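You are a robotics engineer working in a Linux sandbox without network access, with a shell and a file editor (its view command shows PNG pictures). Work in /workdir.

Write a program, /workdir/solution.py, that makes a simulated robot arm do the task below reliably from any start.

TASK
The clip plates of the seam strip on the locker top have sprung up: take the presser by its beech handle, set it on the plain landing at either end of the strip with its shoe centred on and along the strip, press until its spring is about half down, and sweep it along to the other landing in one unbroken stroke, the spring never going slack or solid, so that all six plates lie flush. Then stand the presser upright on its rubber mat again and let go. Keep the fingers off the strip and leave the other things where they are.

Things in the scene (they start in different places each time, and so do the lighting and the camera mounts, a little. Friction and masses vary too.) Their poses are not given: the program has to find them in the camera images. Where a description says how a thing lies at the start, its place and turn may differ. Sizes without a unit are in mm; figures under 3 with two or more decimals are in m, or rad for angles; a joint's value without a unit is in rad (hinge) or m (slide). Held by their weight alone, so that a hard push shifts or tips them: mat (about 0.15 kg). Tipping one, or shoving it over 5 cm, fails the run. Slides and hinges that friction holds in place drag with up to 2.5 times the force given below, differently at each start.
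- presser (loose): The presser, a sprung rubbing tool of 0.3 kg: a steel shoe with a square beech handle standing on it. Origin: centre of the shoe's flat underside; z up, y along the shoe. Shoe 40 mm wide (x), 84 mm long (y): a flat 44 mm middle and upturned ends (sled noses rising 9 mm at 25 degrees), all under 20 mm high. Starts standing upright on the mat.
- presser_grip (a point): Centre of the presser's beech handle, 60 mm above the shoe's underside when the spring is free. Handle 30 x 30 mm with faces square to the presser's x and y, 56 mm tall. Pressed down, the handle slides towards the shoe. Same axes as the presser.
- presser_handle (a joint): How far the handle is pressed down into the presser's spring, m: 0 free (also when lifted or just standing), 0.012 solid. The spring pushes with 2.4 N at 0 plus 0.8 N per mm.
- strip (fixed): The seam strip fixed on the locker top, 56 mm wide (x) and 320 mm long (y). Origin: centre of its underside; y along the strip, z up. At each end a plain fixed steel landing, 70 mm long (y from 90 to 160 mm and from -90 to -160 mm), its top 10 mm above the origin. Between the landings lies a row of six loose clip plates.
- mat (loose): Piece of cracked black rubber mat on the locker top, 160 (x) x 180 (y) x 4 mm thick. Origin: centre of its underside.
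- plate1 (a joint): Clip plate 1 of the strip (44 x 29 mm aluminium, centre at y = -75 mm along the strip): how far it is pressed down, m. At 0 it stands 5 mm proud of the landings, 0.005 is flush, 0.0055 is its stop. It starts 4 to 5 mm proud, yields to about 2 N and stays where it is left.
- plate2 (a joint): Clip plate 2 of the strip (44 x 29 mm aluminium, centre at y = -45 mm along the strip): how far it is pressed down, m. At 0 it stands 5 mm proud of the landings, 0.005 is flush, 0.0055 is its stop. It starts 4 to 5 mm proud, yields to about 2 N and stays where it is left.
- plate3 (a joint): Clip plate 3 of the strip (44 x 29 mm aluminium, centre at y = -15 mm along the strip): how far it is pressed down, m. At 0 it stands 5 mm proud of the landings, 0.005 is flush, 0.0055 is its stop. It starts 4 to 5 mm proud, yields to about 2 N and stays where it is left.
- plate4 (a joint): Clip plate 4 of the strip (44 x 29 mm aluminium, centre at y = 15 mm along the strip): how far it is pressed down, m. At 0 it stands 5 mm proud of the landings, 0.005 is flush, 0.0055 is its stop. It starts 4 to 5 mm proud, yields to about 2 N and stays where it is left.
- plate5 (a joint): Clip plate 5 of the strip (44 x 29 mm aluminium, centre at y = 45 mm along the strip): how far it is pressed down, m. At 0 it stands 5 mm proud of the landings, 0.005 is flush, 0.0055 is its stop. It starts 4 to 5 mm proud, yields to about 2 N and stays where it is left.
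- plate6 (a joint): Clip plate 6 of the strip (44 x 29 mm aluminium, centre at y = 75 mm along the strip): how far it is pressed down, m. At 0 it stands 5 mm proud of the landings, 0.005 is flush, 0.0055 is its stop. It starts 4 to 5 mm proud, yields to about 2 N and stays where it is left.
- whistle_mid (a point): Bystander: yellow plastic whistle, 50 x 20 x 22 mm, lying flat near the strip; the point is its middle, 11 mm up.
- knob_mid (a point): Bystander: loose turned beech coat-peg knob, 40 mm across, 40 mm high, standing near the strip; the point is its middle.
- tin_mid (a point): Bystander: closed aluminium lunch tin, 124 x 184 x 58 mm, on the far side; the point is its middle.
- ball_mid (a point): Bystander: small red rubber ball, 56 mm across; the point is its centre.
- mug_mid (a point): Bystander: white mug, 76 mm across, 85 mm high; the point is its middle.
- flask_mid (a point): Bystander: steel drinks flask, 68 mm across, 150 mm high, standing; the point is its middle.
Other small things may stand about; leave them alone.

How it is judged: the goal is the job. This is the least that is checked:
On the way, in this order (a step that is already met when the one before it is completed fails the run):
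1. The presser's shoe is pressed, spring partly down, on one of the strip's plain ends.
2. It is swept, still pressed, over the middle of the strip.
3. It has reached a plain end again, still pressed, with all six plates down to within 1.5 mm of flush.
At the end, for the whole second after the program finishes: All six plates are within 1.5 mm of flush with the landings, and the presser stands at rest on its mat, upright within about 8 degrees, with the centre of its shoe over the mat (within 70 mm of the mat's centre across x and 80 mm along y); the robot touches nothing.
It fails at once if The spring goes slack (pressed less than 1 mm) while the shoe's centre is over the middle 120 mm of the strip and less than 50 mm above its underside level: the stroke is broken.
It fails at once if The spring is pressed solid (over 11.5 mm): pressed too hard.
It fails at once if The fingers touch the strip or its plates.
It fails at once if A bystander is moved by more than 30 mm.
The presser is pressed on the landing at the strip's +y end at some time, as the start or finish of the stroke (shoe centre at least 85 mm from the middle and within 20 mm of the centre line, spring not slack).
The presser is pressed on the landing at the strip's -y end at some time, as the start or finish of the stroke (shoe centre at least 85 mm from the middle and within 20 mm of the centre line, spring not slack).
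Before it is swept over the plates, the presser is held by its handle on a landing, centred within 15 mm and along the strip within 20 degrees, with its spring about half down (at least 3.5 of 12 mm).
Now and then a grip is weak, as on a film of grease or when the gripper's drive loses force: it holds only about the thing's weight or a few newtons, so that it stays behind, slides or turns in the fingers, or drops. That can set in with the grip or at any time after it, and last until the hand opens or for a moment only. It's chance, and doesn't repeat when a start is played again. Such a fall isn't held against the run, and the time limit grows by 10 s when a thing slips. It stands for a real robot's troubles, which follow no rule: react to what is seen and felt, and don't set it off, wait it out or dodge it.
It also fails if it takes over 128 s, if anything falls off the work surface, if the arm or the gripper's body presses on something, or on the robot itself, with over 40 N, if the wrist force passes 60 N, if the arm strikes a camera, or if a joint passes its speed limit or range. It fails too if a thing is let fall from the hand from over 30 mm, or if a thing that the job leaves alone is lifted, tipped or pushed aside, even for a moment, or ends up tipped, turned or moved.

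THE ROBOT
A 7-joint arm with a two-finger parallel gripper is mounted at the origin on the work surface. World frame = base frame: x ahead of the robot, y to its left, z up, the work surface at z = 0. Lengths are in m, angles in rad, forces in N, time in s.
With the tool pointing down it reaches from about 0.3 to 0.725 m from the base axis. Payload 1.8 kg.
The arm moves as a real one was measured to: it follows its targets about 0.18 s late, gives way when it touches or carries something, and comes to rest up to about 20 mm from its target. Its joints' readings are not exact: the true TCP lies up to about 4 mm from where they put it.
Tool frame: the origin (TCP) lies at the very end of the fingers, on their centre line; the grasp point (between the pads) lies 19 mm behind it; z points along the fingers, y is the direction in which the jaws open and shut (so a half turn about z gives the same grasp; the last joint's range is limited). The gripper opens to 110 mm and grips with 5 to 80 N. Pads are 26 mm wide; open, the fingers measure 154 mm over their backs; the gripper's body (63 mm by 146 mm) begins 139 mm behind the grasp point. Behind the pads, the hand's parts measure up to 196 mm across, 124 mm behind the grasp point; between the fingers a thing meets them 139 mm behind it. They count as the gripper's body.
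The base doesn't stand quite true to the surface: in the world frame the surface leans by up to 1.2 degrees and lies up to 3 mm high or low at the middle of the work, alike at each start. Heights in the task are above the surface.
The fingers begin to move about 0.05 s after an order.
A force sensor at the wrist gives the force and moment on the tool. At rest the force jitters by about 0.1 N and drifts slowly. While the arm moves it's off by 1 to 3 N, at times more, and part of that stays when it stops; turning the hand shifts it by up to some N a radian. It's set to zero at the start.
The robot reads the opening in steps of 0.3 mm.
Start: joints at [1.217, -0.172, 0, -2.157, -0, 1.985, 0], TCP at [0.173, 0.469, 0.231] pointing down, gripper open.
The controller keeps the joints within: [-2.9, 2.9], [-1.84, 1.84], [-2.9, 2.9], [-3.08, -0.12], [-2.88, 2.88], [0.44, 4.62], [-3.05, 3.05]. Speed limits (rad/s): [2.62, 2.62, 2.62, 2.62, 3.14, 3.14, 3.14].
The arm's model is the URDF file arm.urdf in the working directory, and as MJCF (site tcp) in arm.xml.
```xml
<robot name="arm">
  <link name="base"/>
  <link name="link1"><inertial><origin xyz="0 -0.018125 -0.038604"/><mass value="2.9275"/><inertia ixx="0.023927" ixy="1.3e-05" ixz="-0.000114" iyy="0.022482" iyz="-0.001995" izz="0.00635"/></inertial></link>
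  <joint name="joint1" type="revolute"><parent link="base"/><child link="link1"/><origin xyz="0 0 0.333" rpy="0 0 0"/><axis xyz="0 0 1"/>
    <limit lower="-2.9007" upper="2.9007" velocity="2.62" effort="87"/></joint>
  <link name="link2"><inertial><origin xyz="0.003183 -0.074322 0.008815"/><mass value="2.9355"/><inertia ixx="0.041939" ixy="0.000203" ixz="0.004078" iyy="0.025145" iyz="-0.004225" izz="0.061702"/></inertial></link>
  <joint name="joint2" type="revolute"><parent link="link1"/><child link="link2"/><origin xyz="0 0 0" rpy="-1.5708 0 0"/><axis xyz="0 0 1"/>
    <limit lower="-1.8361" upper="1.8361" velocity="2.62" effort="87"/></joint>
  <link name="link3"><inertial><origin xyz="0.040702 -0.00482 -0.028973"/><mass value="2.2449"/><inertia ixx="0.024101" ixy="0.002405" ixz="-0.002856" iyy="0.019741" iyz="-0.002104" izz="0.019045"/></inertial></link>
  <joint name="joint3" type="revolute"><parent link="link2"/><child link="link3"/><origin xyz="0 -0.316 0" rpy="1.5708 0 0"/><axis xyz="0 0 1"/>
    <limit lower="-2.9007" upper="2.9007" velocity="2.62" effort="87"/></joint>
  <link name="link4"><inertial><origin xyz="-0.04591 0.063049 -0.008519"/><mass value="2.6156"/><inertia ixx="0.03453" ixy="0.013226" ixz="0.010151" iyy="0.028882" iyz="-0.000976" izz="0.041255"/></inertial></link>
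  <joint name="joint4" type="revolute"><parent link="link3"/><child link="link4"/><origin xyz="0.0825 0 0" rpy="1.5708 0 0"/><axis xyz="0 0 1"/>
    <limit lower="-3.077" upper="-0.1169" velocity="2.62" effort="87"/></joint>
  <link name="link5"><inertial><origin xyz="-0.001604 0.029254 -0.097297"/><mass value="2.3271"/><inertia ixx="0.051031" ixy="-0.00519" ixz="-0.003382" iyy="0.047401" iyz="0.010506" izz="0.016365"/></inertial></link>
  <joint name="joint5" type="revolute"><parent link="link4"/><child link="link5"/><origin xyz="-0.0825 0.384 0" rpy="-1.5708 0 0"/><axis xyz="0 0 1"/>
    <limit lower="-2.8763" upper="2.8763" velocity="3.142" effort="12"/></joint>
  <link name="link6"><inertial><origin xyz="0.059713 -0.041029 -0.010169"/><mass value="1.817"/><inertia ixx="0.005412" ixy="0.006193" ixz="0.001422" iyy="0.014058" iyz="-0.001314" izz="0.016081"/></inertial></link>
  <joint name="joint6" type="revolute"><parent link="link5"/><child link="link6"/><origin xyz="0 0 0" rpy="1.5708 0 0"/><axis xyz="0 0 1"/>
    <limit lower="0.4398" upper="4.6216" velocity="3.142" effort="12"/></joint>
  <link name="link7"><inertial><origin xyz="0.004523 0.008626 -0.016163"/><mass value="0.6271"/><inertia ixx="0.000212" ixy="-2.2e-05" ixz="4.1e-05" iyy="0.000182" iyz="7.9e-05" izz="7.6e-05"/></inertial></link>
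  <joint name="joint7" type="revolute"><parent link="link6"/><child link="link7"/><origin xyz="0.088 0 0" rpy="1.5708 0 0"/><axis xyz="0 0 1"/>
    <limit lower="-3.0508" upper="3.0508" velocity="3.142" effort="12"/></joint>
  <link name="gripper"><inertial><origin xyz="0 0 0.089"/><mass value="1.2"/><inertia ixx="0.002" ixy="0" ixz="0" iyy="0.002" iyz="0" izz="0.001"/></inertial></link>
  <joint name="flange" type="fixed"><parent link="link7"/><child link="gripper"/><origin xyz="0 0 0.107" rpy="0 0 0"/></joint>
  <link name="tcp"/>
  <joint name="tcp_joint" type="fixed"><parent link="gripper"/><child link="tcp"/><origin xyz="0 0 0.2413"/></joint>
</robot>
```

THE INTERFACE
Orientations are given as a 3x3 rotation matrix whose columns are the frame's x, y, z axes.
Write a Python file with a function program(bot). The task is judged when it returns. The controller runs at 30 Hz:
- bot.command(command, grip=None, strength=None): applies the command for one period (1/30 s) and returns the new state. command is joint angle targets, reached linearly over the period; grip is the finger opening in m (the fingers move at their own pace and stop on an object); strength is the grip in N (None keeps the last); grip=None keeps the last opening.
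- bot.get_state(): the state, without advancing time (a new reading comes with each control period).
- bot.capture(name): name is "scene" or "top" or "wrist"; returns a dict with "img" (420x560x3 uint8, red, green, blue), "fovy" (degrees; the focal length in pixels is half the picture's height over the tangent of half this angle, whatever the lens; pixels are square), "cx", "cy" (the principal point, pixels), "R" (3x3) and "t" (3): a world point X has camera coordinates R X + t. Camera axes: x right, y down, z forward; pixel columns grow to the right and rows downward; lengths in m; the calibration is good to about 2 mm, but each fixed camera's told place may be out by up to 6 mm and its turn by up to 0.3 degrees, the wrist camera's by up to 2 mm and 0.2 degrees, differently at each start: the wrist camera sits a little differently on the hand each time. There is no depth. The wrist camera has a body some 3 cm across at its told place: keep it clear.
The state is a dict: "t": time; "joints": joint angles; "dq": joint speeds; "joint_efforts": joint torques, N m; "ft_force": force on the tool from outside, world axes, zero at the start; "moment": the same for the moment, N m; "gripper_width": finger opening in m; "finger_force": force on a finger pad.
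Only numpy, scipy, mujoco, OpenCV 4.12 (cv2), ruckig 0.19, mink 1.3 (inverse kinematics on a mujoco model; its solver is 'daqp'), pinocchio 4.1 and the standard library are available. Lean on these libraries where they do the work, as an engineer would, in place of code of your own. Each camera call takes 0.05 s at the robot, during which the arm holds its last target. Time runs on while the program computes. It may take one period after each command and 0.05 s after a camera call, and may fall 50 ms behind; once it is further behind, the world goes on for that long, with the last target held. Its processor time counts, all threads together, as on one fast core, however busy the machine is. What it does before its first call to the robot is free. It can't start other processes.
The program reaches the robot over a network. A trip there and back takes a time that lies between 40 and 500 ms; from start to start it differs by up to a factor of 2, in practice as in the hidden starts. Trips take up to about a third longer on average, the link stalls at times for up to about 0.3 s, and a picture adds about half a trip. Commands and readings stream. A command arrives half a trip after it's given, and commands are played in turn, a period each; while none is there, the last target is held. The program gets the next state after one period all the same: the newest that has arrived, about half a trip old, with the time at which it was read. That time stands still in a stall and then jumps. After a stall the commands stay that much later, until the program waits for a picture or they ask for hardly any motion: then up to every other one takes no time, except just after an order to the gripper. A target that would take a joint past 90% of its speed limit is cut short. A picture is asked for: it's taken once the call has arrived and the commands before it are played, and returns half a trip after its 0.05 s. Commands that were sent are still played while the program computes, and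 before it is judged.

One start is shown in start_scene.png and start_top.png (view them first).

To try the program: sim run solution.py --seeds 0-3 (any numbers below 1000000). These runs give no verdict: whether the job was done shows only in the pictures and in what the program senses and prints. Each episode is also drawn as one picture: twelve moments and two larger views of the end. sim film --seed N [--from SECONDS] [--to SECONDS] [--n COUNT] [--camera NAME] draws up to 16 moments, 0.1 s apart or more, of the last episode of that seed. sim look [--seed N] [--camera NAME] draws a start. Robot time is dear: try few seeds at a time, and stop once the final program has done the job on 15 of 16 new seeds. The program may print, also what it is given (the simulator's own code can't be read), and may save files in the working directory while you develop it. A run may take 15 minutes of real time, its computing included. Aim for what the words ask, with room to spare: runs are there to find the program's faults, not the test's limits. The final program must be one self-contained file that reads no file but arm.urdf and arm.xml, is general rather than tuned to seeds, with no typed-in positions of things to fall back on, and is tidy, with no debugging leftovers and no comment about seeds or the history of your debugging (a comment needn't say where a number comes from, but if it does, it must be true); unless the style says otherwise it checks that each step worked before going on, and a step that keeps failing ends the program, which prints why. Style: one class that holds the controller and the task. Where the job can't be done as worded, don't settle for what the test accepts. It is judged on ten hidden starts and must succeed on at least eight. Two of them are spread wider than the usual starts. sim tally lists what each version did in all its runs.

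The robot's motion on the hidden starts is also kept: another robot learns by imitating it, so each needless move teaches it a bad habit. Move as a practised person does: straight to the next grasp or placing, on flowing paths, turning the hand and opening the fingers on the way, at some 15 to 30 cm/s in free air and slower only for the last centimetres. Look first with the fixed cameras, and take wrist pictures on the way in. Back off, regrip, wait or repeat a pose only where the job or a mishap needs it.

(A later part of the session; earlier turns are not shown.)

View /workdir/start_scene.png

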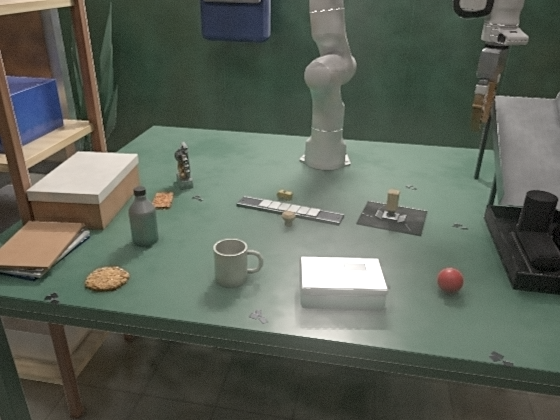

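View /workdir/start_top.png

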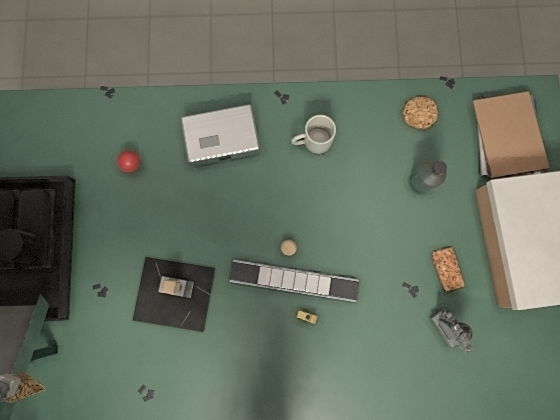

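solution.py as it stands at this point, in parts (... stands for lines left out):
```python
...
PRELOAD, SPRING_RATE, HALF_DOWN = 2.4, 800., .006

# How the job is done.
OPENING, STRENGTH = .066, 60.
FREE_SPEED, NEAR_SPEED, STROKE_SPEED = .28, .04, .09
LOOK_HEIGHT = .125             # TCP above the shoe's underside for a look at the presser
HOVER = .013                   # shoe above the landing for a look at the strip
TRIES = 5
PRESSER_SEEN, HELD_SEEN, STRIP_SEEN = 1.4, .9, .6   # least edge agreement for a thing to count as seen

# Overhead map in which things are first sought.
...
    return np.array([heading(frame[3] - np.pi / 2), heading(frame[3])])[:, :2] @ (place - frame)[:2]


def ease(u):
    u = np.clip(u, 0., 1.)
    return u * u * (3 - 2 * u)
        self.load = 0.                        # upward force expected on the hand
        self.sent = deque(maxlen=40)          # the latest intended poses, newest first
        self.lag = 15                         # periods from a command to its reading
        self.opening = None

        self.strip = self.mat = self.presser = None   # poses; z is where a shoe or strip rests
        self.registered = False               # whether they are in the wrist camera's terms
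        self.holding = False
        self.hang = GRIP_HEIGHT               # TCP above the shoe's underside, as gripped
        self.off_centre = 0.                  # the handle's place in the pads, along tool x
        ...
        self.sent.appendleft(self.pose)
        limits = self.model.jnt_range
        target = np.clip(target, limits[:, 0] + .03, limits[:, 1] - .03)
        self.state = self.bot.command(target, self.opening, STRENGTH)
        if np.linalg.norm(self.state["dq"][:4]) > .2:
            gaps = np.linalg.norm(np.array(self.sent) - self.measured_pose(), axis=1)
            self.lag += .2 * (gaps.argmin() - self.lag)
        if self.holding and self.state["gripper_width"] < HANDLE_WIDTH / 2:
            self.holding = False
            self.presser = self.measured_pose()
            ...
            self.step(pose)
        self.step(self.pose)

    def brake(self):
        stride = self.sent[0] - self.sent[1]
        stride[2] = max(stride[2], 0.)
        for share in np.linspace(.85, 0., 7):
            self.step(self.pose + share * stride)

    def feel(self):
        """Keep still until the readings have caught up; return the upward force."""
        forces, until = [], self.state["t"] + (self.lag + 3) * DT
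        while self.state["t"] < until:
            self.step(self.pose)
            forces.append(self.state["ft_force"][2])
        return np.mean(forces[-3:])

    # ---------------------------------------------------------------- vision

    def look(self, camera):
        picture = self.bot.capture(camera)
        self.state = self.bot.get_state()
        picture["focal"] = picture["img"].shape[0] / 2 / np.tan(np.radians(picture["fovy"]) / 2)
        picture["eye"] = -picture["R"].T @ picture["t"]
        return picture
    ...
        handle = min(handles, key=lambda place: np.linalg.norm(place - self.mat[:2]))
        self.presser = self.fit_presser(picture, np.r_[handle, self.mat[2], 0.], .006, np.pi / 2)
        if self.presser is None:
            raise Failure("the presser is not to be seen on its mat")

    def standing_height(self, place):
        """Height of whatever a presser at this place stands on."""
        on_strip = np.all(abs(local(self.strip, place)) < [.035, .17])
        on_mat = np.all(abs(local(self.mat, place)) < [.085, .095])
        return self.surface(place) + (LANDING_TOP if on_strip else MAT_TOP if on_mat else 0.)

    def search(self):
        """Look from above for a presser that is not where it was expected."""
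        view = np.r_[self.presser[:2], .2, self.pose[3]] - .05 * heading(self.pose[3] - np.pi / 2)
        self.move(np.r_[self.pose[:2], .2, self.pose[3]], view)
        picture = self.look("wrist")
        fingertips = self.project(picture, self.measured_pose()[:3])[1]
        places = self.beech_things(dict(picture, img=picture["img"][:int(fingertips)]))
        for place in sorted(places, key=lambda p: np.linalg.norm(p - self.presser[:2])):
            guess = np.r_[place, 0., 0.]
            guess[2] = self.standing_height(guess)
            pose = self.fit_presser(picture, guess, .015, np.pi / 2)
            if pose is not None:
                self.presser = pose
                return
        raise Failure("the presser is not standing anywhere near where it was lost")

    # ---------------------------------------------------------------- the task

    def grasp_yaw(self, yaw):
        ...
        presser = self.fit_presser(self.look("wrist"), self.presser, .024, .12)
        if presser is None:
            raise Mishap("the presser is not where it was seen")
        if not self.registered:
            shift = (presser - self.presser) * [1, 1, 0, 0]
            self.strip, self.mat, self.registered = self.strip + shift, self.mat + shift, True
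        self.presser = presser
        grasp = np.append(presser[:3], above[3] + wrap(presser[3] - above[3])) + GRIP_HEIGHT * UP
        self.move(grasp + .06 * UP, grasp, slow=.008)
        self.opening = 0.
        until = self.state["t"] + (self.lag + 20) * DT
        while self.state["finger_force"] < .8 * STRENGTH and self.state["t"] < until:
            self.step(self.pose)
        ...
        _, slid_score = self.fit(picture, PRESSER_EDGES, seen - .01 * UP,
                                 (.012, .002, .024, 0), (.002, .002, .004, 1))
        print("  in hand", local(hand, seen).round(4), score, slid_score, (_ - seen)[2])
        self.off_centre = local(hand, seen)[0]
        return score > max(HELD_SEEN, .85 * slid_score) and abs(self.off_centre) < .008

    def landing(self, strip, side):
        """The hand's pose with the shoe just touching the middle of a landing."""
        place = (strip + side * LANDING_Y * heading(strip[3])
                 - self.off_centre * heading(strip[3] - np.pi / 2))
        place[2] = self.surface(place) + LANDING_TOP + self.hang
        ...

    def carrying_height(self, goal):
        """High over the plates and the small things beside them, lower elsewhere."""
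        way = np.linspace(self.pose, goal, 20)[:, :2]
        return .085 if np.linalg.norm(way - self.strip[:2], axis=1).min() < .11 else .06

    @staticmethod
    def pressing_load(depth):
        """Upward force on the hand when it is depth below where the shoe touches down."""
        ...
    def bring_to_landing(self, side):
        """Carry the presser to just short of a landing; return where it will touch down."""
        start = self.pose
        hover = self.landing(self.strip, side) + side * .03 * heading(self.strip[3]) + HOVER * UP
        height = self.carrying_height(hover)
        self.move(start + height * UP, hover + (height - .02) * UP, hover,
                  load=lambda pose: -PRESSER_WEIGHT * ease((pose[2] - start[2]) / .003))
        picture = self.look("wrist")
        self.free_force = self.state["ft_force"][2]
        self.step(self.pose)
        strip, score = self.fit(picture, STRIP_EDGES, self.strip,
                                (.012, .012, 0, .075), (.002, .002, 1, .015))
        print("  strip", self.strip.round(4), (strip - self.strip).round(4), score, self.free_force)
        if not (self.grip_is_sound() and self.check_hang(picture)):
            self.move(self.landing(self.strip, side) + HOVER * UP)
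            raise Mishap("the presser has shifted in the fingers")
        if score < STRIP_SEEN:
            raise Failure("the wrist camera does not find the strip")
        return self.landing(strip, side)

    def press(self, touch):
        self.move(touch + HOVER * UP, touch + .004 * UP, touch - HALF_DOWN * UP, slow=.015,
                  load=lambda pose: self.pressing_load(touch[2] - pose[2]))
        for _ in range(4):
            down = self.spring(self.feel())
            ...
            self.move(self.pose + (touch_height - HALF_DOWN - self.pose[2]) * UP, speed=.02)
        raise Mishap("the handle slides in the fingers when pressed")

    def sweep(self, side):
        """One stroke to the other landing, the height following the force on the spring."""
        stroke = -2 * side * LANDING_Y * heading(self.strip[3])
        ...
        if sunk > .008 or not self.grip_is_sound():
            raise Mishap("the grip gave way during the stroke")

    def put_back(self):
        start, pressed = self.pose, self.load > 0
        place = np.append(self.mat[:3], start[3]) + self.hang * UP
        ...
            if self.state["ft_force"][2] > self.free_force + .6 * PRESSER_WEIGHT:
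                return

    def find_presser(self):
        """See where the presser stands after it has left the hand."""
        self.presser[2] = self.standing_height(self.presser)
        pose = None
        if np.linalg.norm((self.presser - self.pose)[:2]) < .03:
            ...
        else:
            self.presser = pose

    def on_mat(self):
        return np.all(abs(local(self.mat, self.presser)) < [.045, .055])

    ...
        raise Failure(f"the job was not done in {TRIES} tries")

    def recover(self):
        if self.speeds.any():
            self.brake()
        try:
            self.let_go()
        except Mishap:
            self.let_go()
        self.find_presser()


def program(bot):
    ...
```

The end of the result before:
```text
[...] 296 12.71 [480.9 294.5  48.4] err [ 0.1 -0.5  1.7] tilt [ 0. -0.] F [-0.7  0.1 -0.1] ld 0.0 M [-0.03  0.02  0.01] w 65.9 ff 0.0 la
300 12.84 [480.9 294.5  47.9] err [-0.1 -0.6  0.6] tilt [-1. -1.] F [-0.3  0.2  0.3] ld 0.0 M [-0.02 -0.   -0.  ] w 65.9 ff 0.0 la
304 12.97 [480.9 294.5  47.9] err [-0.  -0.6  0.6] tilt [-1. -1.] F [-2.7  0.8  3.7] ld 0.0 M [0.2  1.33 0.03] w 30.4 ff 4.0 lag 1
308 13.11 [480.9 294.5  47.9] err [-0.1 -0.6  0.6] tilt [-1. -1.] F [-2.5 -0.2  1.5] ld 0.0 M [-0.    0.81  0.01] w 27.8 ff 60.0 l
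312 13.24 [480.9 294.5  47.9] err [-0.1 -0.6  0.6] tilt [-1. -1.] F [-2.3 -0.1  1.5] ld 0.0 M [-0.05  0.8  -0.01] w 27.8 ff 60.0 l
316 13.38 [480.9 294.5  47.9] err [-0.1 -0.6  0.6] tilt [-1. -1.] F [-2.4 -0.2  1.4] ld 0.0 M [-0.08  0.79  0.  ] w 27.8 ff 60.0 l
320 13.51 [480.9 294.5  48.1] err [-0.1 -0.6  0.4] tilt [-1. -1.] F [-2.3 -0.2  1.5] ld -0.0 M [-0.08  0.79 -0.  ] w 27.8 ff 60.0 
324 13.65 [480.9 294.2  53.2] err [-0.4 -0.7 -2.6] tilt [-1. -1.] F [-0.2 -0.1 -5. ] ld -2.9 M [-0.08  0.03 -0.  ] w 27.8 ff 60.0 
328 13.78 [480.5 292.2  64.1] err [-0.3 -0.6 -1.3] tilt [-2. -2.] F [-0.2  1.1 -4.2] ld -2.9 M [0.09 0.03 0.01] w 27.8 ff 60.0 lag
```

```bash
cd /workdir; python - <<'E'
import re
s=open('solution.py').read()
s=re.sub(r'^ *print\("  .*\n','',s,flags=re.M)
def rep(a,b):
    global s
    assert s.count(a)==1,(s.count(a),a);s=s.replace(a,b)
def between(a,b,new):
    global s
    i=s.index(a);j=s.index(b,i);s=s[:i]+new+s[j:]
rep("OPENING, STRENGTH = .066, 60.","OPENING, STRENGTH, FULL_STRENGTH = .066, 60., 80.")
rep("        self.opening = None\n","        self.opening, self.strength = None, STRENGTH\n")
rep("        self.registered = False               # whether they are in the wrist camera's terms\n","        self.surveyed = None                  # the presser from overhead, until seen close up\n")
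rep('''        self.state = self.bot.command(target, self.opening, STRENGTH)
''','''        self.read(self.bot.command(target, self.opening, self.strength))
''')
between('''        if self.holding and self.state["gripper_width"]''',"    def lead(",'''
    def read(self, state):
        self.state = state
        if self.holding and state["gripper_width"] < HANDLE_WIDTH / 2:
            self.holding = False
            self.presser = self.measured_pose()
            raise Mishap("the presser slipped out of the fingers")

''')
rep('''        self.state = self.bot.get_state()
        picture["focal"]''','''        self.read(self.bot.get_state())
        picture["focal"]''')
between("    def brake(","    # ---------------------------------------------------------------- vision",'''    def brake(self):
        """Come smoothly to rest from an interrupted move, without sinking any further."""
        stride = self.sent[0] - self.sent[1]
        stride[2] = max(stride[2], 0.)
        if stride.any():
            for share in np.linspace(.85, 0., 7):
                self.step(self.pose + share * stride)

    def feel(self):
        """Keep still until the readings show the arm at rest; return the upward force."""
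        forces, due = [], self.state["t"] + (self.lag + 2) * DT
        while True:
            self.step(self.pose)
            forces.append(self.state["ft_force"][2])
            late = self.state["t"] - due
            if late > .6 or (late > 0 and abs(self.state["dq"]).max() < .02):
                return np.mean(forces[-2:])

''')
rep('''            raise Failure("the presser is not to be seen on its mat")
''','''            raise Failure("the presser is not to be seen on its mat")
        self.surveyed = self.presser.copy()
''')
between("    def search(","    # ---------------------------------------------------------------- the task",'''    def look_about(self, place):
        """Look down on the surroundings of a place; return the presser's pose if it is there."""
        view = np.r_[place, SEARCH_HEIGHT, self.pose[3]] - .06 * heading(self.pose[3] - np.pi / 2)
        self.move(np.r_[self.pose[:2], view[2:]], view)
        picture = self.look("wrist")
        fingertips = int(self.project(picture, self.measured_pose()[:3])[1])
        for handle in nearby(self.beech_things(dict(picture, img=picture["img"][:fingertips])), place):
            guess = np.r_[handle, 0., 0.]
            guess[2] = self.standing_height(guess)
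            pose = self.fit_presser(picture, guess, .015, np.pi / 2)
            if pose is not None:
                return pose
        return None

    def find_presser(self):
        """See where the presser stands after it has left the hand."""
        last = self.presser.copy()
        last[2] = self.standing_height(last)
        pose = None
        if np.linalg.norm((last - self.pose)[:2]) < .03:
            pose = self.fit_presser(self.look("wrist"), last, .015, .24)
        if pose is None:
            pose = self.look_about(last[:2])
        if pose is None:
            views = map(self.look_about, nearby(self.beech_things(self.look("scene")), last[:2]))
            pose = next((seen for seen in views if seen is not None), None)
        if pose is None:
            raise Failure("the presser is not standing upright near where it was lost")
        self.presser = pose

''')
between("    def find_presser(self):\n        \"\"\"See where the presser stands after it has left the hand.\"\"\"\n        self.presser[2]","    def on_mat(","")
rep("def ease(u):",'''def nearby(places, centre):
    """The places within a short way of a centre, nearest first."""
    close = [place for place in places if np.linalg.norm(place - centre) < .2]
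    return sorted(close, key=lambda place: np.linalg.norm(place - centre))


def ease(u):''')
rep("HOVER = .013","SEARCH_HEIGHT = .2             # TCP height for a wider look\nHOVER = .013")
rep("PRESSER_SEEN, HELD_SEEN, STRIP_SEEN = 1.4, .9, .6   # least edge agreement for a thing to count as seen","\n# Least edge agreement for a thing to count as seen.\nPRESSER_SEEN, HELD_SEEN, STRIP_SEEN = 1.25, .9, .6")
between("        if not self.registered:","        self.presser = presser\n",'''        if self.surveyed is not None:
            # What the two cameras disagree by here, they disagree by on the strip and mat too.
            shift = (presser - self.surveyed) * [1, 1, 0, 0]
            self.strip, self.mat, self.surveyed = self.strip + shift, self.mat + shift, None
        self.free_force = self.state["ft_force"][2] - PRESSER_WEIGHT
''')
rep("        self.opening = 0.\n","        self.opening, self.strength = 0., STRENGTH\n")
rep("(self.lag + 20)","(self.lag + 35)")
rep('''        way = np.linspace(self.pose, goal, 20)[:, :2]
''','''        way = np.linspace(self.pose, goal, 20)[:, :2]
        if np.linalg.norm(way[-1] - way[0]) < .05:
            return .025
''')
rep("side * .03 * heading","side * .024 * heading")
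between('''        picture = self.look("wrist")
        self.free_force''','''        return self.landing(strip, side)''','''        picture = self.look("wrist")
        if not (self.grip_is_sound() and self.check_hang(picture)):
            self.move(self.landing(self.strip, side) + HOVER * UP)
            raise Mishap("the presser has shifted in the fingers")
        self.free_force = self.state["ft_force"][2]
        strip, score = self.fit(picture, STRIP_EDGES, self.strip,
                                (.012, .012, 0, .075), (.002, .002, 1, .015))
        if score < STRIP_SEEN:
            raise Mishap("the wrist camera does not find the strip")
''')
rep('''        self.off_centre = local(hand, seen)[0]
        return score > max(HELD_SEEN, .85 * slid_score) and abs(self.off_centre) < .008
''','''        off_centre = local(hand, seen)[0]
        if score < max(HELD_SEEN, .85 * slid_score) or abs(off_centre) > .008:
            return False
        self.off_centre = off_centre
        return True
''')
rep('''        if not (self.grip_is_sound() and self.check_hang(picture)):
            self.move(self.landing(self.strip, side) + HOVER * UP)
            raise Mishap("the presser has shifted in the fingers")
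        self.free_force = self.state["ft_force"][2]
        strip, score = self.fit(picture, STRIP_EDGES, self.strip,
                                (.012, .012, 0, .075), (.002, .002, 1, .015))
        if score < STRIP_SEEN:
            raise Mishap("the wrist camera does not find the strip")
''','''        strip, score = self.fit(picture, STRIP_EDGES, self.strip,
                                (.012, .012, 0, .075), (.002, .002, 1, .015))
        held = self.grip_is_sound() and self.check_hang(picture)
        if not held or score < STRIP_SEEN:
            self.move(self.landing(self.strip, side) + HOVER * UP)
            raise Mishap("the wrist camera does not find the strip" if held
                         else "the presser has shifted in the fingers")
        self.free_force = self.state["ft_force"][2]
''')
rep('''    def press(self, touch):
''','''    def press(self, touch):
        """Set the shoe on the landing and press until the spring is felt to be half down."""
''')
between("    def sweep(","    def put_back(",'''    def shoe_height(self, down):
        """Height of the shoe above the landings, given how far the spring is down."""
        hand = self.measured_pose()
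        return hand[2] + down - self.hang - self.surface(hand) - LANDING_TOP

    def sweep(self, side):
        """One stroke to the other landing, the height following the force on the spring."""
        stroke = -2 * side * LANDING_Y * heading(self.strip[3])
        stroke[2] = LEAN @ stroke[:2]
        goal = np.append((self.measured_pose() + stroke)[:3], self.strip[3])
        recent, downs, heights, rise = deque([HALF_DOWN] * 6, maxlen=6), [], [], 0.
        for pose in self.path([self.pose + stroke], STROKE_SPEED):
            self.step(pose + rise * UP)
            recent.append(self.spring(self.state["ft_force"][2]))
            down = np.mean(recent)
            excess = down - np.clip(down, HALF_DOWN - .001, HALF_DOWN + .001)
            rise = np.clip(rise + 2. * excess * DT, -.008, .008)
            if down < HALF_DOWN / 2:
                self.strength = FULL_STRENGTH
            if abs(local(self.strip, self.measured_pose())[1]) < .1:
                downs.append(down)
                heights.append(self.shoe_height(down))
        slid = -self.shoe_height(self.spring(self.feel()))
        if not downs or np.any(abs(local(goal, self.measured_pose())) > [.008, .02]):
            raise Mishap("the stroke did not end on the other landing")
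        print(f"Stroke: spring {1000 * min(downs):.1f} to {1000 * max(downs):.1f} mm down, "
              f"shoe at most {1000 * max(heights):.1f} mm above the landings.")
        # The plates are down if the shoe bore on each harder than it resists and none held it up.
        self.swept = min(downs) > .002 and max(heights) < .003
        if not self.swept:
            raise Mishap("the stroke may have left plates standing")
        if slid > .008 or not self.grip_is_sound():
            raise Mishap("the grip gave way during the stroke")

''')
rep('''        if self.speeds.any():
            self.brake()
        try:
            self.let_go()
        except Mishap:
            self.let_go()
        self.find_presser()
''','''        """Get the presser standing free and located, ready to be taken afresh."""
        try:
            self.brake()
            self.let_go()
        except Mishap:  # it fell while being set down
            self.let_go()
        self.find_presser()
''')
open('solution.py','w').write(s)
E
sed -n '95,$p' solution.py; awk 'length>100{print FILENAME": "FNR}' solution.py
```

```text
        directions.append(np.tile(twin * (b - a) / length, (count, 1)))
    return np.vstack(points), np.vstack(directions)


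PRESSER_EDGES = outline([
    ((14.6, -11, 87), (14.6, 11, 87)), ((-11, 14.6, 87), (11, 14.6, 87)),
    ((20, -22, 12), (20, 22, 12)), ((-20, 40.7, 12.5), (20, 40.7, 12.5)),
    ((20, 24, 6.5), (20, 40.7, 12.5)), ((-20, 24, 6.5), (-20, 40.7, 12.5))])
STRIP_EDGES = outline([
    ((28, -158, 10), (28, 0, 10)), ((28, 0, 10), (28, 158, 10)),
    ((23, 92, 10), (23, 158, 10)), ((-23, 92, 10), (-23, 158, 10)),
    ((-22, 89.5, 13), (22, 89.5, 13)), ((-26, 160, 10), (26, 160, 10))])
HANDLE_BOX = np.array([[-.016, -.016, .030], [.016, .016, .088]])


class SeamPresser:
    """The arm's controller and the task."""

    def __init__(self, bot):
        self.bot = bot
        self.model = mujoco.MjModel.from_xml_path("arm.xml")
        self.data = mujoco.MjData(self.model)
        self.ik = mink.Configuration(self.model)
        self.reach = mink.FrameTask("tcp", "site", position_cost=1., orientation_cost=1.)
        self.posture = mink.PostureTask(self.model, cost=[0, 0, .1, 0, 0, 0, 0])
        self.posture.set_target(np.zeros(7))
        self.templates = self.make_templates()

        self.state = bot.get_state()
        self.ik.update(self.state["joints"])
        self.pose = self.measured_pose()      # where the hand is meant to be
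        self.speeds = np.zeros(7)
        self.load = 0.                        # upward force expected on the hand
        self.sent = deque(maxlen=40)          # the latest intended poses, newest first
        self.lag = 15                         # periods from a command to its reading
        self.opening, self.strength = None, STRENGTH

        self.strip = self.mat = self.presser = None   # poses; z is where a shoe or strip rests
        self.surveyed = None                  # the presser from overhead, until seen close up
        self.holding = False
        self.hang = GRIP_HEIGHT               # TCP above the shoe's underside, as gripped
        self.off_centre = 0.                  # the handle's place in the pads, along tool x
        self.free_force = 0.                  # force reading with the presser hanging free
        self.swept = False

    # ---------------------------------------------------------------- motion

    def measured_pose(self):
        self.data.qpos[:] = self.state["joints"]
        mujoco.mj_kinematics(self.model, self.data)
        axes = self.data.site("tcp").xmat
        nominal = self.state["joints"][0] - self.state["joints"][6]
        yaw = nominal + wrap(np.arctan2(axes[3], axes[0]) - nominal)
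        return np.append(self.data.site("tcp").xpos, yaw)

    def step(self, pose):
        """Command one period, with the target led so that the soft arm is on the pose."""
        cos, sin = np.cos(pose[3]), np.sin(pose[3])
        turn = mink.SO3.from_matrix(np.array([[cos, sin, 0], [sin, -cos, 0], [0, 0, -1]]))
        self.reach.set_target(mink.SE3.from_rotation_and_translation(turn, pose[:3]))
        before = self.ik.q
        for _ in range(2):
            move = mink.solve_ik(self.ik, [self.reach, self.posture], 1., "daqp", 1e-5)
            self.ik.integrate_inplace(move, 1.)
        speeds = (self.ik.q - before) / DT if self.sent else np.zeros(7)
        target = self.ik.q + self.lead(self.ik.q, speeds, (speeds - self.speeds) / DT)
        self.pose, self.speeds = np.array(pose), speeds
        self.sent.appendleft(self.pose)
        limits = self.model.jnt_range
        target = np.clip(target, limits[:, 0] + .03, limits[:, 1] - .03)
        self.read(self.bot.command(target, self.opening, self.strength))
        if np.linalg.norm(self.state["dq"][:4]) > .2:
            gaps = np.linalg.norm(np.array(self.sent) - self.measured_pose(), axis=1)
            self.lag += .2 * (gaps.argmin() - self.lag)

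    def read(self, state):
        self.state = state
        if self.holding and state["gripper_width"] < HANDLE_WIDTH / 2:
            self.holding = False
            self.presser = self.measured_pose()
            raise Mishap("the presser slipped out of the fingers")

    def lead(self, joints, speeds, accelerations):
        """The servo error that supplies the torque for this motion and the expected load."""
        model, data = self.model, self.data
        data.qpos[:], data.qvel[:] = joints, 0.
        mujoco.mj_forward(model, data)
        flange, inertial = np.zeros((6, 7)), np.zeros(7)
        mujoco.mj_jacBody(model, data, flange[:3], flange[3:], model.body("gripper").id)
        mujoco.mj_mulM(model, data, inertial, accelerations)
        torque = (inertial + FRICTION * np.tanh(speeds / .01) - flange[2] * self.load
                  + SAG + SAG_PER_GRAVITY * data.qfrc_bias
                  + (JOINT_DAMPING + flange.T @ FLANGE_DAMPING @ flange) @ speeds)
        return np.linalg.solve(JOINT_STIFFNESS + flange.T @ FLANGE_STIFFNESS @ flange, torque)

    def path(self, points, speed=FREE_SPEED, slow=0.):
        """Poses, one a period, on a smooth curve guided by points and ending on the last.

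        The last `slow` metres are covered at NEAR_SPEED.
        """
        scale = np.array([1., 1., 1., TURN_RADIUS])
        guide = np.vstack([self.pose, *points]) * scale
        order = min(2, len(guide) - 1)
        knots = np.r_[[0.] * order, np.linspace(0, 1, len(guide) - order + 1), [1.] * order]
        curve, u = BSpline(knots, guide, order), np.linspace(0, 1, 400)
        run = np.r_[0., np.linalg.norm(np.diff(curve(u), axis=0), axis=1).cumsum()]
        legs = [(run[-1], 0., NEAR_SPEED if slow else speed)]
        if slow and run[-1] > slow + .005:
            legs.insert(0, (run[-1] - slow, NEAR_SPEED, speed))
        timer, plan, out = ruckig.Ruckig(1, DT), ruckig.InputParameter(1), ruckig.OutputParameter(1)
        plan.max_acceleration, plan.max_jerk = [.7], [4.]
        for end, end_speed, top_speed in legs:
            plan.target_position, plan.target_velocity = [end], [end_speed]
            plan.max_velocity = [top_speed]
            result = ruckig.Result.Working
            while result == ruckig.Result.Working:
                result = timer.update(plan, out)
                out.pass_to_input(plan)
                yield curve(np.interp(out.new_position[0], run, u)) / scale

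    def move(self, *points, speed=FREE_SPEED, slow=0., load=None):
        """Follow a path; `load` gives the force expected on the hand at each pose."""
        for pose in self.path(points, speed, slow):
            if load:
                self.load = load(pose)
            self.step(pose)
        self.step(self.pose)

    def brake(self):
        """Come smoothly to rest from an interrupted move, without sinking any further."""
        stride = self.sent[0] - self.sent[1]
        stride[2] = max(stride[2], 0.)
        if stride.any():
            for share in np.linspace(.85, 0., 7):
                self.step(self.pose + share * stride)

    def feel(self):
        """Keep still until the readings show the arm at rest; return the upward force."""
        forces, due = [], self.state["t"] + (self.lag + 2) * DT
        while True:
            self.step(self.pose)
            forces.append(self.state["ft_force"][2])
            late = self.state["t"] - due
            if late > .6 or (late > 0 and abs(self.state["dq"]).max() < .02):
                return np.mean(forces[-2:])

    # ---------------------------------------------------------------- vision

    def look(self, camera):
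        picture = self.bot.capture(camera)
        self.read(self.bot.get_state())
        picture["focal"] = picture["img"].shape[0] / 2 / np.tan(np.radians(picture["fovy"]) / 2)
        picture["eye"] = -picture["R"].T @ picture["t"]
        return picture

    @staticmethod
    def project(picture, points):
        local = points @ picture["R"].T + picture["t"]
        pixels = local[..., :2] / local[..., 2:] * picture["focal"]
        return (pixels + [picture["cx"], picture["cy"]]).astype(np.float32)

    @staticmethod
    def surface(place):
        """Height of the work surface at a place."""
        return LEAN @ (place[:2] - np.array([.5, 0.]))

    @staticmethod
    def make_templates():
        """For each yaw, the contrasts that mark the strip, its plates and the mat on the map."""
        x, y = np.mgrid[-36:37, -36:37] * CELL
        templates = []
        for yaw in np.radians(np.arange(-90, 90, 4)):
            across = abs(x * np.cos(yaw) + y * np.sin(yaw))
            along = abs(y * np.cos(yaw) - x * np.sin(yaw))

            def box(half_x, half_y):
                return (np.clip((half_x - across) / CELL + .5, 0, 1)
                        * np.clip((half_y - along) / CELL + .5, 0, 1))

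            def contrast(more, less):
                return (more / more.sum() - less / less.sum()).astype(np.float32)

            strip, plates, mat = box(.028, .16), box(.022, .09), box(.08, .09)
            templates.append((yaw, contrast(box(.04, .172) - strip, strip),
                              contrast(plates, box(.022, .16) - plates),
                              contrast(box(.092, .102) - mat, mat - box(.06, .07))))
        return templates

    def beech_things(self, picture):
        """Places (x, y) of the beech-coloured patches that could be the presser's handle."""
        red, green, blue = picture["img"].astype(np.float32).transpose(2, 0, 1)
        beech = (red - blue > .1 * (red + blue + 10)) & (red > 1.03 * green) & (red > 70)
        _, _, stats, centres = cv2.connectedComponentsWithStats(beech.astype(np.uint8))
        eye, places = picture["eye"], []
        for area, centre in zip(stats[1:, cv2.CC_STAT_AREA], centres[1:]):
            ray = np.append((centre - [picture["cx"], picture["cy"]]) / picture["focal"], 1.)
            ray = picture["R"].T @ ray
            depth = (.07 - eye[2]) / ray[2]
            if .0004 < area * (depth / picture["focal"]) ** 2 < .003:
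                places.append((eye + depth * ray)[:2])
        return places

    def agreement(self, picture, field, edges, poses):
        """For each pose of a thing, how well its edges lie on the picture's edges."""
        points, directions = edges
        cos, sin, nil = np.cos(poses[:, 3]), np.sin(poses[:, 3]), np.zeros(len(poses))
        turn = np.array([[cos, -sin, nil], [sin, cos, nil], [nil, nil, nil + 1]]).T
        pixels = self.project(picture, points @ turn + poses[:, None, :3])
        ahead = self.project(picture, (points + .002 * directions) @ turn + poses[:, None, :3])
        du, dv = (ahead - pixels).transpose(2, 0, 1)
        uu, uv, vv = cv2.remap(field, pixels, None, cv2.INTER_LINEAR).transpose(2, 0, 1)
        lengthwise = (uu * du * du + 2 * uv * du * dv + vv * dv * dv) / (du * du + dv * dv)
        support = np.maximum(uu + vv - 3 * lengthwise, 0) / (uu + vv + 9) ** .8
        if edges is PRESSER_EDGES:
            eye = np.einsum("nij,nj->ni", turn, picture["eye"] - poses[:, :3])
            sight = eye[:, None] - points
            low, high = (HANDLE_BOX[0] - points) / sight, (HANDLE_BOX[1] - points) / sight
            clear = np.minimum(low, high).max(2) > np.maximum(low, high).min(2)
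            support *= clear | (points[:, 2] > HANDLE_BOX[0, 2])
        return support.mean(1)

    @staticmethod
    def edge_field(picture, blur):
        """The colour structure tensor of a picture."""
        lab = cv2.cvtColor(picture["img"], cv2.COLOR_RGB2Lab) * np.float32([1, 2, 2])
        lab = cv2.GaussianBlur(lab, (0, 0), blur)
        du, dv = (cv2.Sobel(lab, -1, *axis, scale=blur / 8) for axis in ((1, 0), (0, 1)))
        return cv2.merge([cv2.transform(p, np.ones((1, 3))) for p in (du * du, du * dv, dv * dv)])

    def fit(self, picture, edges, guess, span, pitch):
        """The pose within span of guess that best fits the picture, and how well it does.

        A grid of the given pitch is searched first, then ever finer ones about the best pose.
        """
        span, pitch = np.array(span), np.array(pitch)
        pixels = pitch[0] * picture["focal"] / np.linalg.norm(picture["eye"] - guess[:3])
        fields = [self.edge_field(picture, blur) for blur in (max(1., .6 * pixels), 1.)]
        counts = np.round(span / pitch).astype(int)
        best = np.array(guess, float)
        for level, shrink in enumerate((1, .6, .4, .25, .15, .08)):
            grid = np.array(list(product(*(range(-n, n + 1) for n in counts))))
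            poses = best + grid * pitch * shrink
            scores = self.agreement(picture, fields[level > 1], edges, poses)
            best, counts = poses[scores.argmax()], np.minimum(counts, 1)
        return best, scores.max()

    def fit_presser(self, picture, guess, span, turn):
        """The standing presser's pose near guess, or None if it is not to be seen there."""
        pose, score = self.fit(picture, PRESSER_EDGES, guess,
                               (span, span, 0, turn), (.003, .003, 1, .12))
        return pose if score > PRESSER_SEEN else None

    def survey(self):
        """Find the strip, the mat and the presser from overhead."""
        picture = self.look("top")
        grid = np.dstack(np.meshgrid(MAP_X, MAP_Y, [.008], indexing="ij"))
        smooth = cv2.GaussianBlur(picture["img"], (0, 0), .8)
        chart = cv2.remap(smooth, self.project(picture, grid), None, cv2.INTER_LINEAR,
                          borderMode=cv2.BORDER_REPLICATE).astype(np.float32)
        red, green = chart[..., 0], chart[..., 1]
        paint = np.clip((green - red) / (green + red + 10) / .08, 0, 1)
        light = np.log(chart.mean(2) + 10)
        not_rubber = paint + np.minimum(light, np.median(light))
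        handles = self.beech_things(picture)
        if not handles:
            raise Failure("no beech handle is to be seen")
        by_handle = np.min([np.linalg.norm(grid[..., :2] - h, axis=2) for h in handles], 0) < .1
        strips, mats = [], []
        for _, strip, plates, mat in self.templates:
            strips.append(cv2.filter2D(paint, -1, strip)
                          + np.clip(cv2.filter2D(light, -1, plates) / 2, 0, .3))
            mats.append(cv2.filter2D(not_rubber, -1, mat) * by_handle)
        found = []
        for name, scores in (("strip", np.array(strips)), ("mat", np.array(mats))):
            k, i, j = np.unravel_index(scores.argmax(), scores.shape)
            if scores.max() < .4:
                raise Failure(f"the {name} is not to be seen")
            found.append(np.array([*grid[i, j, :2], self.surface(grid[i, j]), self.templates[k][0]]))
        self.strip, _ = self.fit(picture, STRIP_EDGES, found[0],
                                 (.008, .008, 0, .045), (.002, .002, 1, .015))
        self.mat = found[1] + MAT_TOP * UP
        handle = min(handles, key=lambda place: np.linalg.norm(place - self.mat[:2]))
        self.presser = self.fit_presser(picture, np.r_[handle, self.mat[2], 0.], .006, np.pi / 2)
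        if self.presser is None:
            raise Failure("the presser is not to be seen on its mat")
        self.surveyed = self.presser.copy()

    def standing_height(self, place):
        """Height of whatever a presser at this place stands on."""
        on_strip = np.all(abs(local(self.strip, place)) < [.035, .17])
        on_mat = np.all(abs(local(self.mat, place)) < [.085, .095])
        return self.surface(place) + (LANDING_TOP if on_strip else MAT_TOP if on_mat else 0.)

    def look_about(self, place):
        """Look down on the surroundings of a place; return the presser's pose if it is there."""
        view = np.r_[place, SEARCH_HEIGHT, self.pose[3]] - .06 * heading(self.pose[3] - np.pi / 2)
        self.move(np.r_[self.pose[:2], view[2:]], view)
        picture = self.look("wrist")
        fingertips = int(self.project(picture, self.measured_pose()[:3])[1])
        for handle in nearby(self.beech_things(dict(picture, img=picture["img"][:fingertips])), place):
            guess = np.r_[handle, 0., 0.]
            guess[2] = self.standing_height(guess)
            pose = self.fit_presser(picture, guess, .015, np.pi / 2)
            if pose is not None:
                return pose
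        return None

    def find_presser(self):
        """See where the presser stands after it has left the hand."""
        last = self.presser.copy()
        last[2] = self.standing_height(last)
        pose = None
        if np.linalg.norm((last - self.pose)[:2]) < .03:
            pose = self.fit_presser(self.look("wrist"), last, .015, .24)
        if pose is None:
            pose = self.look_about(last[:2])
        if pose is None:
            views = map(self.look_about, nearby(self.beech_things(self.look("scene")), last[:2]))
            pose = next((seen for seen in views if seen is not None), None)
        if pose is None:
            raise Failure("the presser is not standing upright near where it was lost")
        self.presser = pose

    # ---------------------------------------------------------------- the task

    def grasp_yaw(self, yaw):
        """Of the equivalent yaws for a grasp, the one that makes for the least turning."""
        choices = [a for a in wrap(yaw) + np.pi * np.array([-1, 0, 1]) if abs(a) < 2.1]
        return min(choices, key=lambda a: abs(a - self.pose[3]) + 1.1 * abs(a - self.strip[3]))

    def take_presser(self):
        above = np.append(self.presser[:3], self.grasp_yaw(self.presser[3])) + LOOK_HEIGHT * UP
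        self.opening = OPENING
        distance = np.linalg.norm((above - self.pose)[:3])
        if distance > .02:
            self.move(above + min(.06, distance / 4) * UP, above)
        presser = self.fit_presser(self.look("wrist"), self.presser, .024, .12)
        if presser is None:
            raise Mishap("the presser is not where it was seen")
        if self.surveyed is not None:
            # What the two cameras disagree by here, they disagree by on the strip and mat too.
            shift = (presser - self.surveyed) * [1, 1, 0, 0]
            self.strip, self.mat, self.surveyed = self.strip + shift, self.mat + shift, None
        self.free_force = self.state["ft_force"][2] - PRESSER_WEIGHT
        self.presser = presser
        grasp = np.append(presser[:3], above[3] + wrap(presser[3] - above[3])) + GRIP_HEIGHT * UP
        self.move(grasp + .06 * UP, grasp, slow=.008)
        self.opening, self.strength = 0., STRENGTH
        until = self.state["t"] + (self.lag + 35) * DT
        while self.state["finger_force"] < .8 * STRENGTH and self.state["t"] < until:
            self.step(self.pose)
        if not self.grip_is_sound():
            raise Mishap("the fingers did not shut firmly on the handle")
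        self.holding = True
        self.hang, self.off_centre = self.measured_pose()[2] - presser[2], 0.

    def grip_is_sound(self):
        return (abs(self.state["gripper_width"] - HANDLE_WIDTH) < .006
                and self.state["finger_force"] > STRENGTH / 2)

    def check_hang(self, picture):
        """Whether the presser has neither slid nor turned; notes its place across the pads."""
        hand = self.measured_pose()
        expected = hand - self.hang * UP
        seen, score = self.fit(picture, PRESSER_EDGES, expected,
                               (.008, .004, 0, 0), (.002, .002, 1, 1))
        _, slid_score = self.fit(picture, PRESSER_EDGES, seen - .01 * UP,
                                 (.012, .002, .024, 0), (.002, .002, .004, 1))
        off_centre = local(hand, seen)[0]
        if score < max(HELD_SEEN, .85 * slid_score) or abs(off_centre) > .008:
            return False
        self.off_centre = off_centre
        return True

    def landing(self, strip, side):
        """The hand's pose with the shoe just touching the middle of a landing."""
        place = (strip + side * LANDING_Y * heading(strip[3])
                 - self.off_centre * heading(strip[3] - np.pi / 2))
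        place[2] = self.surface(place) + LANDING_TOP + self.hang
        return place

    def carrying_height(self, goal):
        """High over the plates and the small things beside them, lower elsewhere."""
        way = np.linspace(self.pose, goal, 20)[:, :2]
        if np.linalg.norm(way[-1] - way[0]) < .05:
            return .025
        return .085 if np.linalg.norm(way - self.strip[:2], axis=1).min() < .11 else .06

    @staticmethod
    def pressing_load(depth):
        """Upward force on the hand when it is depth below where the shoe touches down."""
        touch = ease((depth + .001) / .003)
        return touch * (SHOE_WEIGHT + PRELOAD) + SPRING_RATE * max(depth, 0) - PRESSER_WEIGHT

    def spring(self, force):
        """How far the spring is down at a force reading."""
        return (force - self.free_force - SHOE_WEIGHT - PRELOAD) / SPRING_RATE

    def bring_to_landing(self, side):
        """Carry the presser to just short of a landing; return where it will touch down."""
        start = self.pose
        hover = self.landing(self.strip, side) + side * .024 * heading(self.strip[3]) + HOVER * UP
        height = self.carrying_height(hover)
        self.move(start + height * UP, hover + (height - .02) * UP, hover,
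                  load=lambda pose: -PRESSER_WEIGHT * ease((pose[2] - start[2]) / .003))
        picture = self.look("wrist")
        strip, score = self.fit(picture, STRIP_EDGES, self.strip,
                                (.012, .012, 0, .075), (.002, .002, 1, .015))
        held = self.grip_is_sound() and self.check_hang(picture)
        if not held or score < STRIP_SEEN:
            self.move(self.landing(self.strip, side) + HOVER * UP)
            raise Mishap("the wrist camera does not find the strip" if held
                         else "the presser has shifted in the fingers")
        self.free_force = self.state["ft_force"][2]
        return self.landing(strip, side)

    def press(self, touch):
        """Set the shoe on the landing and press until the spring is felt to be half down."""
        self.move(touch + HOVER * UP, touch + .004 * UP, touch - HALF_DOWN * UP, slow=.015,
                  load=lambda pose: self.pressing_load(touch[2] - pose[2]))
        for _ in range(4):
            down = self.spring(self.feel())
            touch_height = self.measured_pose()[2] + down
            if touch_height < touch[2] - .008 or not self.grip_is_sound():
                break
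            if abs(down - HALF_DOWN) < .0013:
                self.hang += touch_height - touch[2]
                return
            self.move(self.pose + (touch_height - HALF_DOWN - self.pose[2]) * UP, speed=.02)
        raise Mishap("the handle slides in the fingers when pressed")

    def shoe_height(self, down):
        """Height of the shoe above the landings, given how far the spring is down."""
        hand = self.measured_pose()
        return hand[2] + down - self.hang - self.surface(hand) - LANDING_TOP

    def sweep(self, side):
        """One stroke to the other landing, the height following the force on the spring."""
        stroke = -2 * side * LANDING_Y * heading(self.strip[3])
        stroke[2] = LEAN @ stroke[:2]
        goal = np.append((self.measured_pose() + stroke)[:3], self.strip[3])
        recent, downs, heights, rise = deque([HALF_DOWN] * 6, maxlen=6), [], [], 0.
        for pose in self.path([self.pose + stroke], STROKE_SPEED):
            self.step(pose + rise * UP)
            recent.append(self.spring(self.state["ft_force"][2]))
            down = np.mean(recent)
            excess = down - np.clip(down, HALF_DOWN - .001, HALF_DOWN + .001)
            rise = np.clip(rise + 2. * excess * DT, -.008, .008)
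            if down < HALF_DOWN / 2:
                self.strength = FULL_STRENGTH
            if abs(local(self.strip, self.measured_pose())[1]) < .1:
                downs.append(down)
                heights.append(self.shoe_height(down))
        slid = -self.shoe_height(self.spring(self.feel()))
        if not downs or np.any(abs(local(goal, self.measured_pose())) > [.008, .02]):
            raise Mishap("the stroke did not end on the other landing")
        print(f"Stroke: spring {1000 * min(downs):.1f} to {1000 * max(downs):.1f} mm down, "
              f"shoe at most {1000 * max(heights):.1f} mm above the landings.")
        # The plates are down if the shoe bore on each harder than it resists and none held it up.
        self.swept = min(downs) > .002 and max(heights) < .003
        if not self.swept:
            raise Mishap("the stroke may have left plates standing")
        if slid > .008 or not self.grip_is_sound():
            raise Mishap("the grip gave way during the stroke")

    def put_back(self):
        start, pressed = self.pose, self.load > 0
        place = np.append(self.mat[:3], start[3]) + self.hang * UP
        height = self.carrying_height(place)

        def load(pose):
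            if np.linalg.norm((pose - place)[:2]) < .01:
                return -PRESSER_WEIGHT * ease((pose[2] - place[2]) / .002)
            if pressed and np.linalg.norm((pose - start)[:2]) < .01:
                return self.pressing_load(start[2] + HALF_DOWN - pose[2])
            return -PRESSER_WEIGHT

        self.move(start + height * UP, place + height * UP, place, slow=.012, load=load)
        self.let_go()
        self.find_presser()
        if not self.on_mat():
            raise Mishap("the presser did not come to stand on its mat")

    def let_go(self):
        """Open the hand, once the presser's weight is off it, and rise clear."""
        if self.holding:
            if self.load > 0:
                self.load = 0.
                self.move(self.pose + HALF_DOWN * UP, speed=NEAR_SPEED)
            if self.feel() < self.free_force + .6 * PRESSER_WEIGHT:
                self.lower_until_standing()
            self.presser = self.measured_pose()
        self.holding, self.load, self.opening = False, 0., OPENING
        for _ in range(8):
            self.step(self.pose)
        clear = self.standing_height(self.pose) + LOOK_HEIGHT
        if self.pose[2] < clear:
            self.move(self.pose + (clear - self.pose[2]) * UP)

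    def lower_until_standing(self):
        lowest = self.standing_height(self.pose) + .02
        for pose in self.path([self.pose + (lowest - self.pose[2]) * UP], .015):
            self.step(pose)
            if self.state["ft_force"][2] > self.free_force + .6 * PRESSER_WEIGHT:
                return

    def on_mat(self):
        return np.all(abs(local(self.mat, self.presser)) < [.045, .055])

    def run(self):
        self.survey()
        for _ in range(TRIES):
            try:
                self.take_presser()
                if not self.swept:
                    side = np.copysign(1., local(self.strip, self.pose)[1])
                    self.press(self.bring_to_landing(side))
                    self.sweep(side)
                self.put_back()
            except Mishap as mishap:
                print("Mishap:", mishap)
                self.recover()
            if self.swept and self.on_mat():
                print("Done: the plates are swept and the presser stands on its mat.")
                return
        raise Failure(f"the job was not done in {TRIES} tries")

    def recover(self):
        """Get the presser standing free and located, ready to be taken afresh."""
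        try:
            self.brake()
            self.let_go()
        except Mishap:  # it fell while being set down
            self.let_go()
        self.find_presser()


def program(bot):
    try:
        SeamPresser(bot).run()
    except Failure as failure:
        print("Stopped:", failure)
solution.py: 372
solution.py: 394
```

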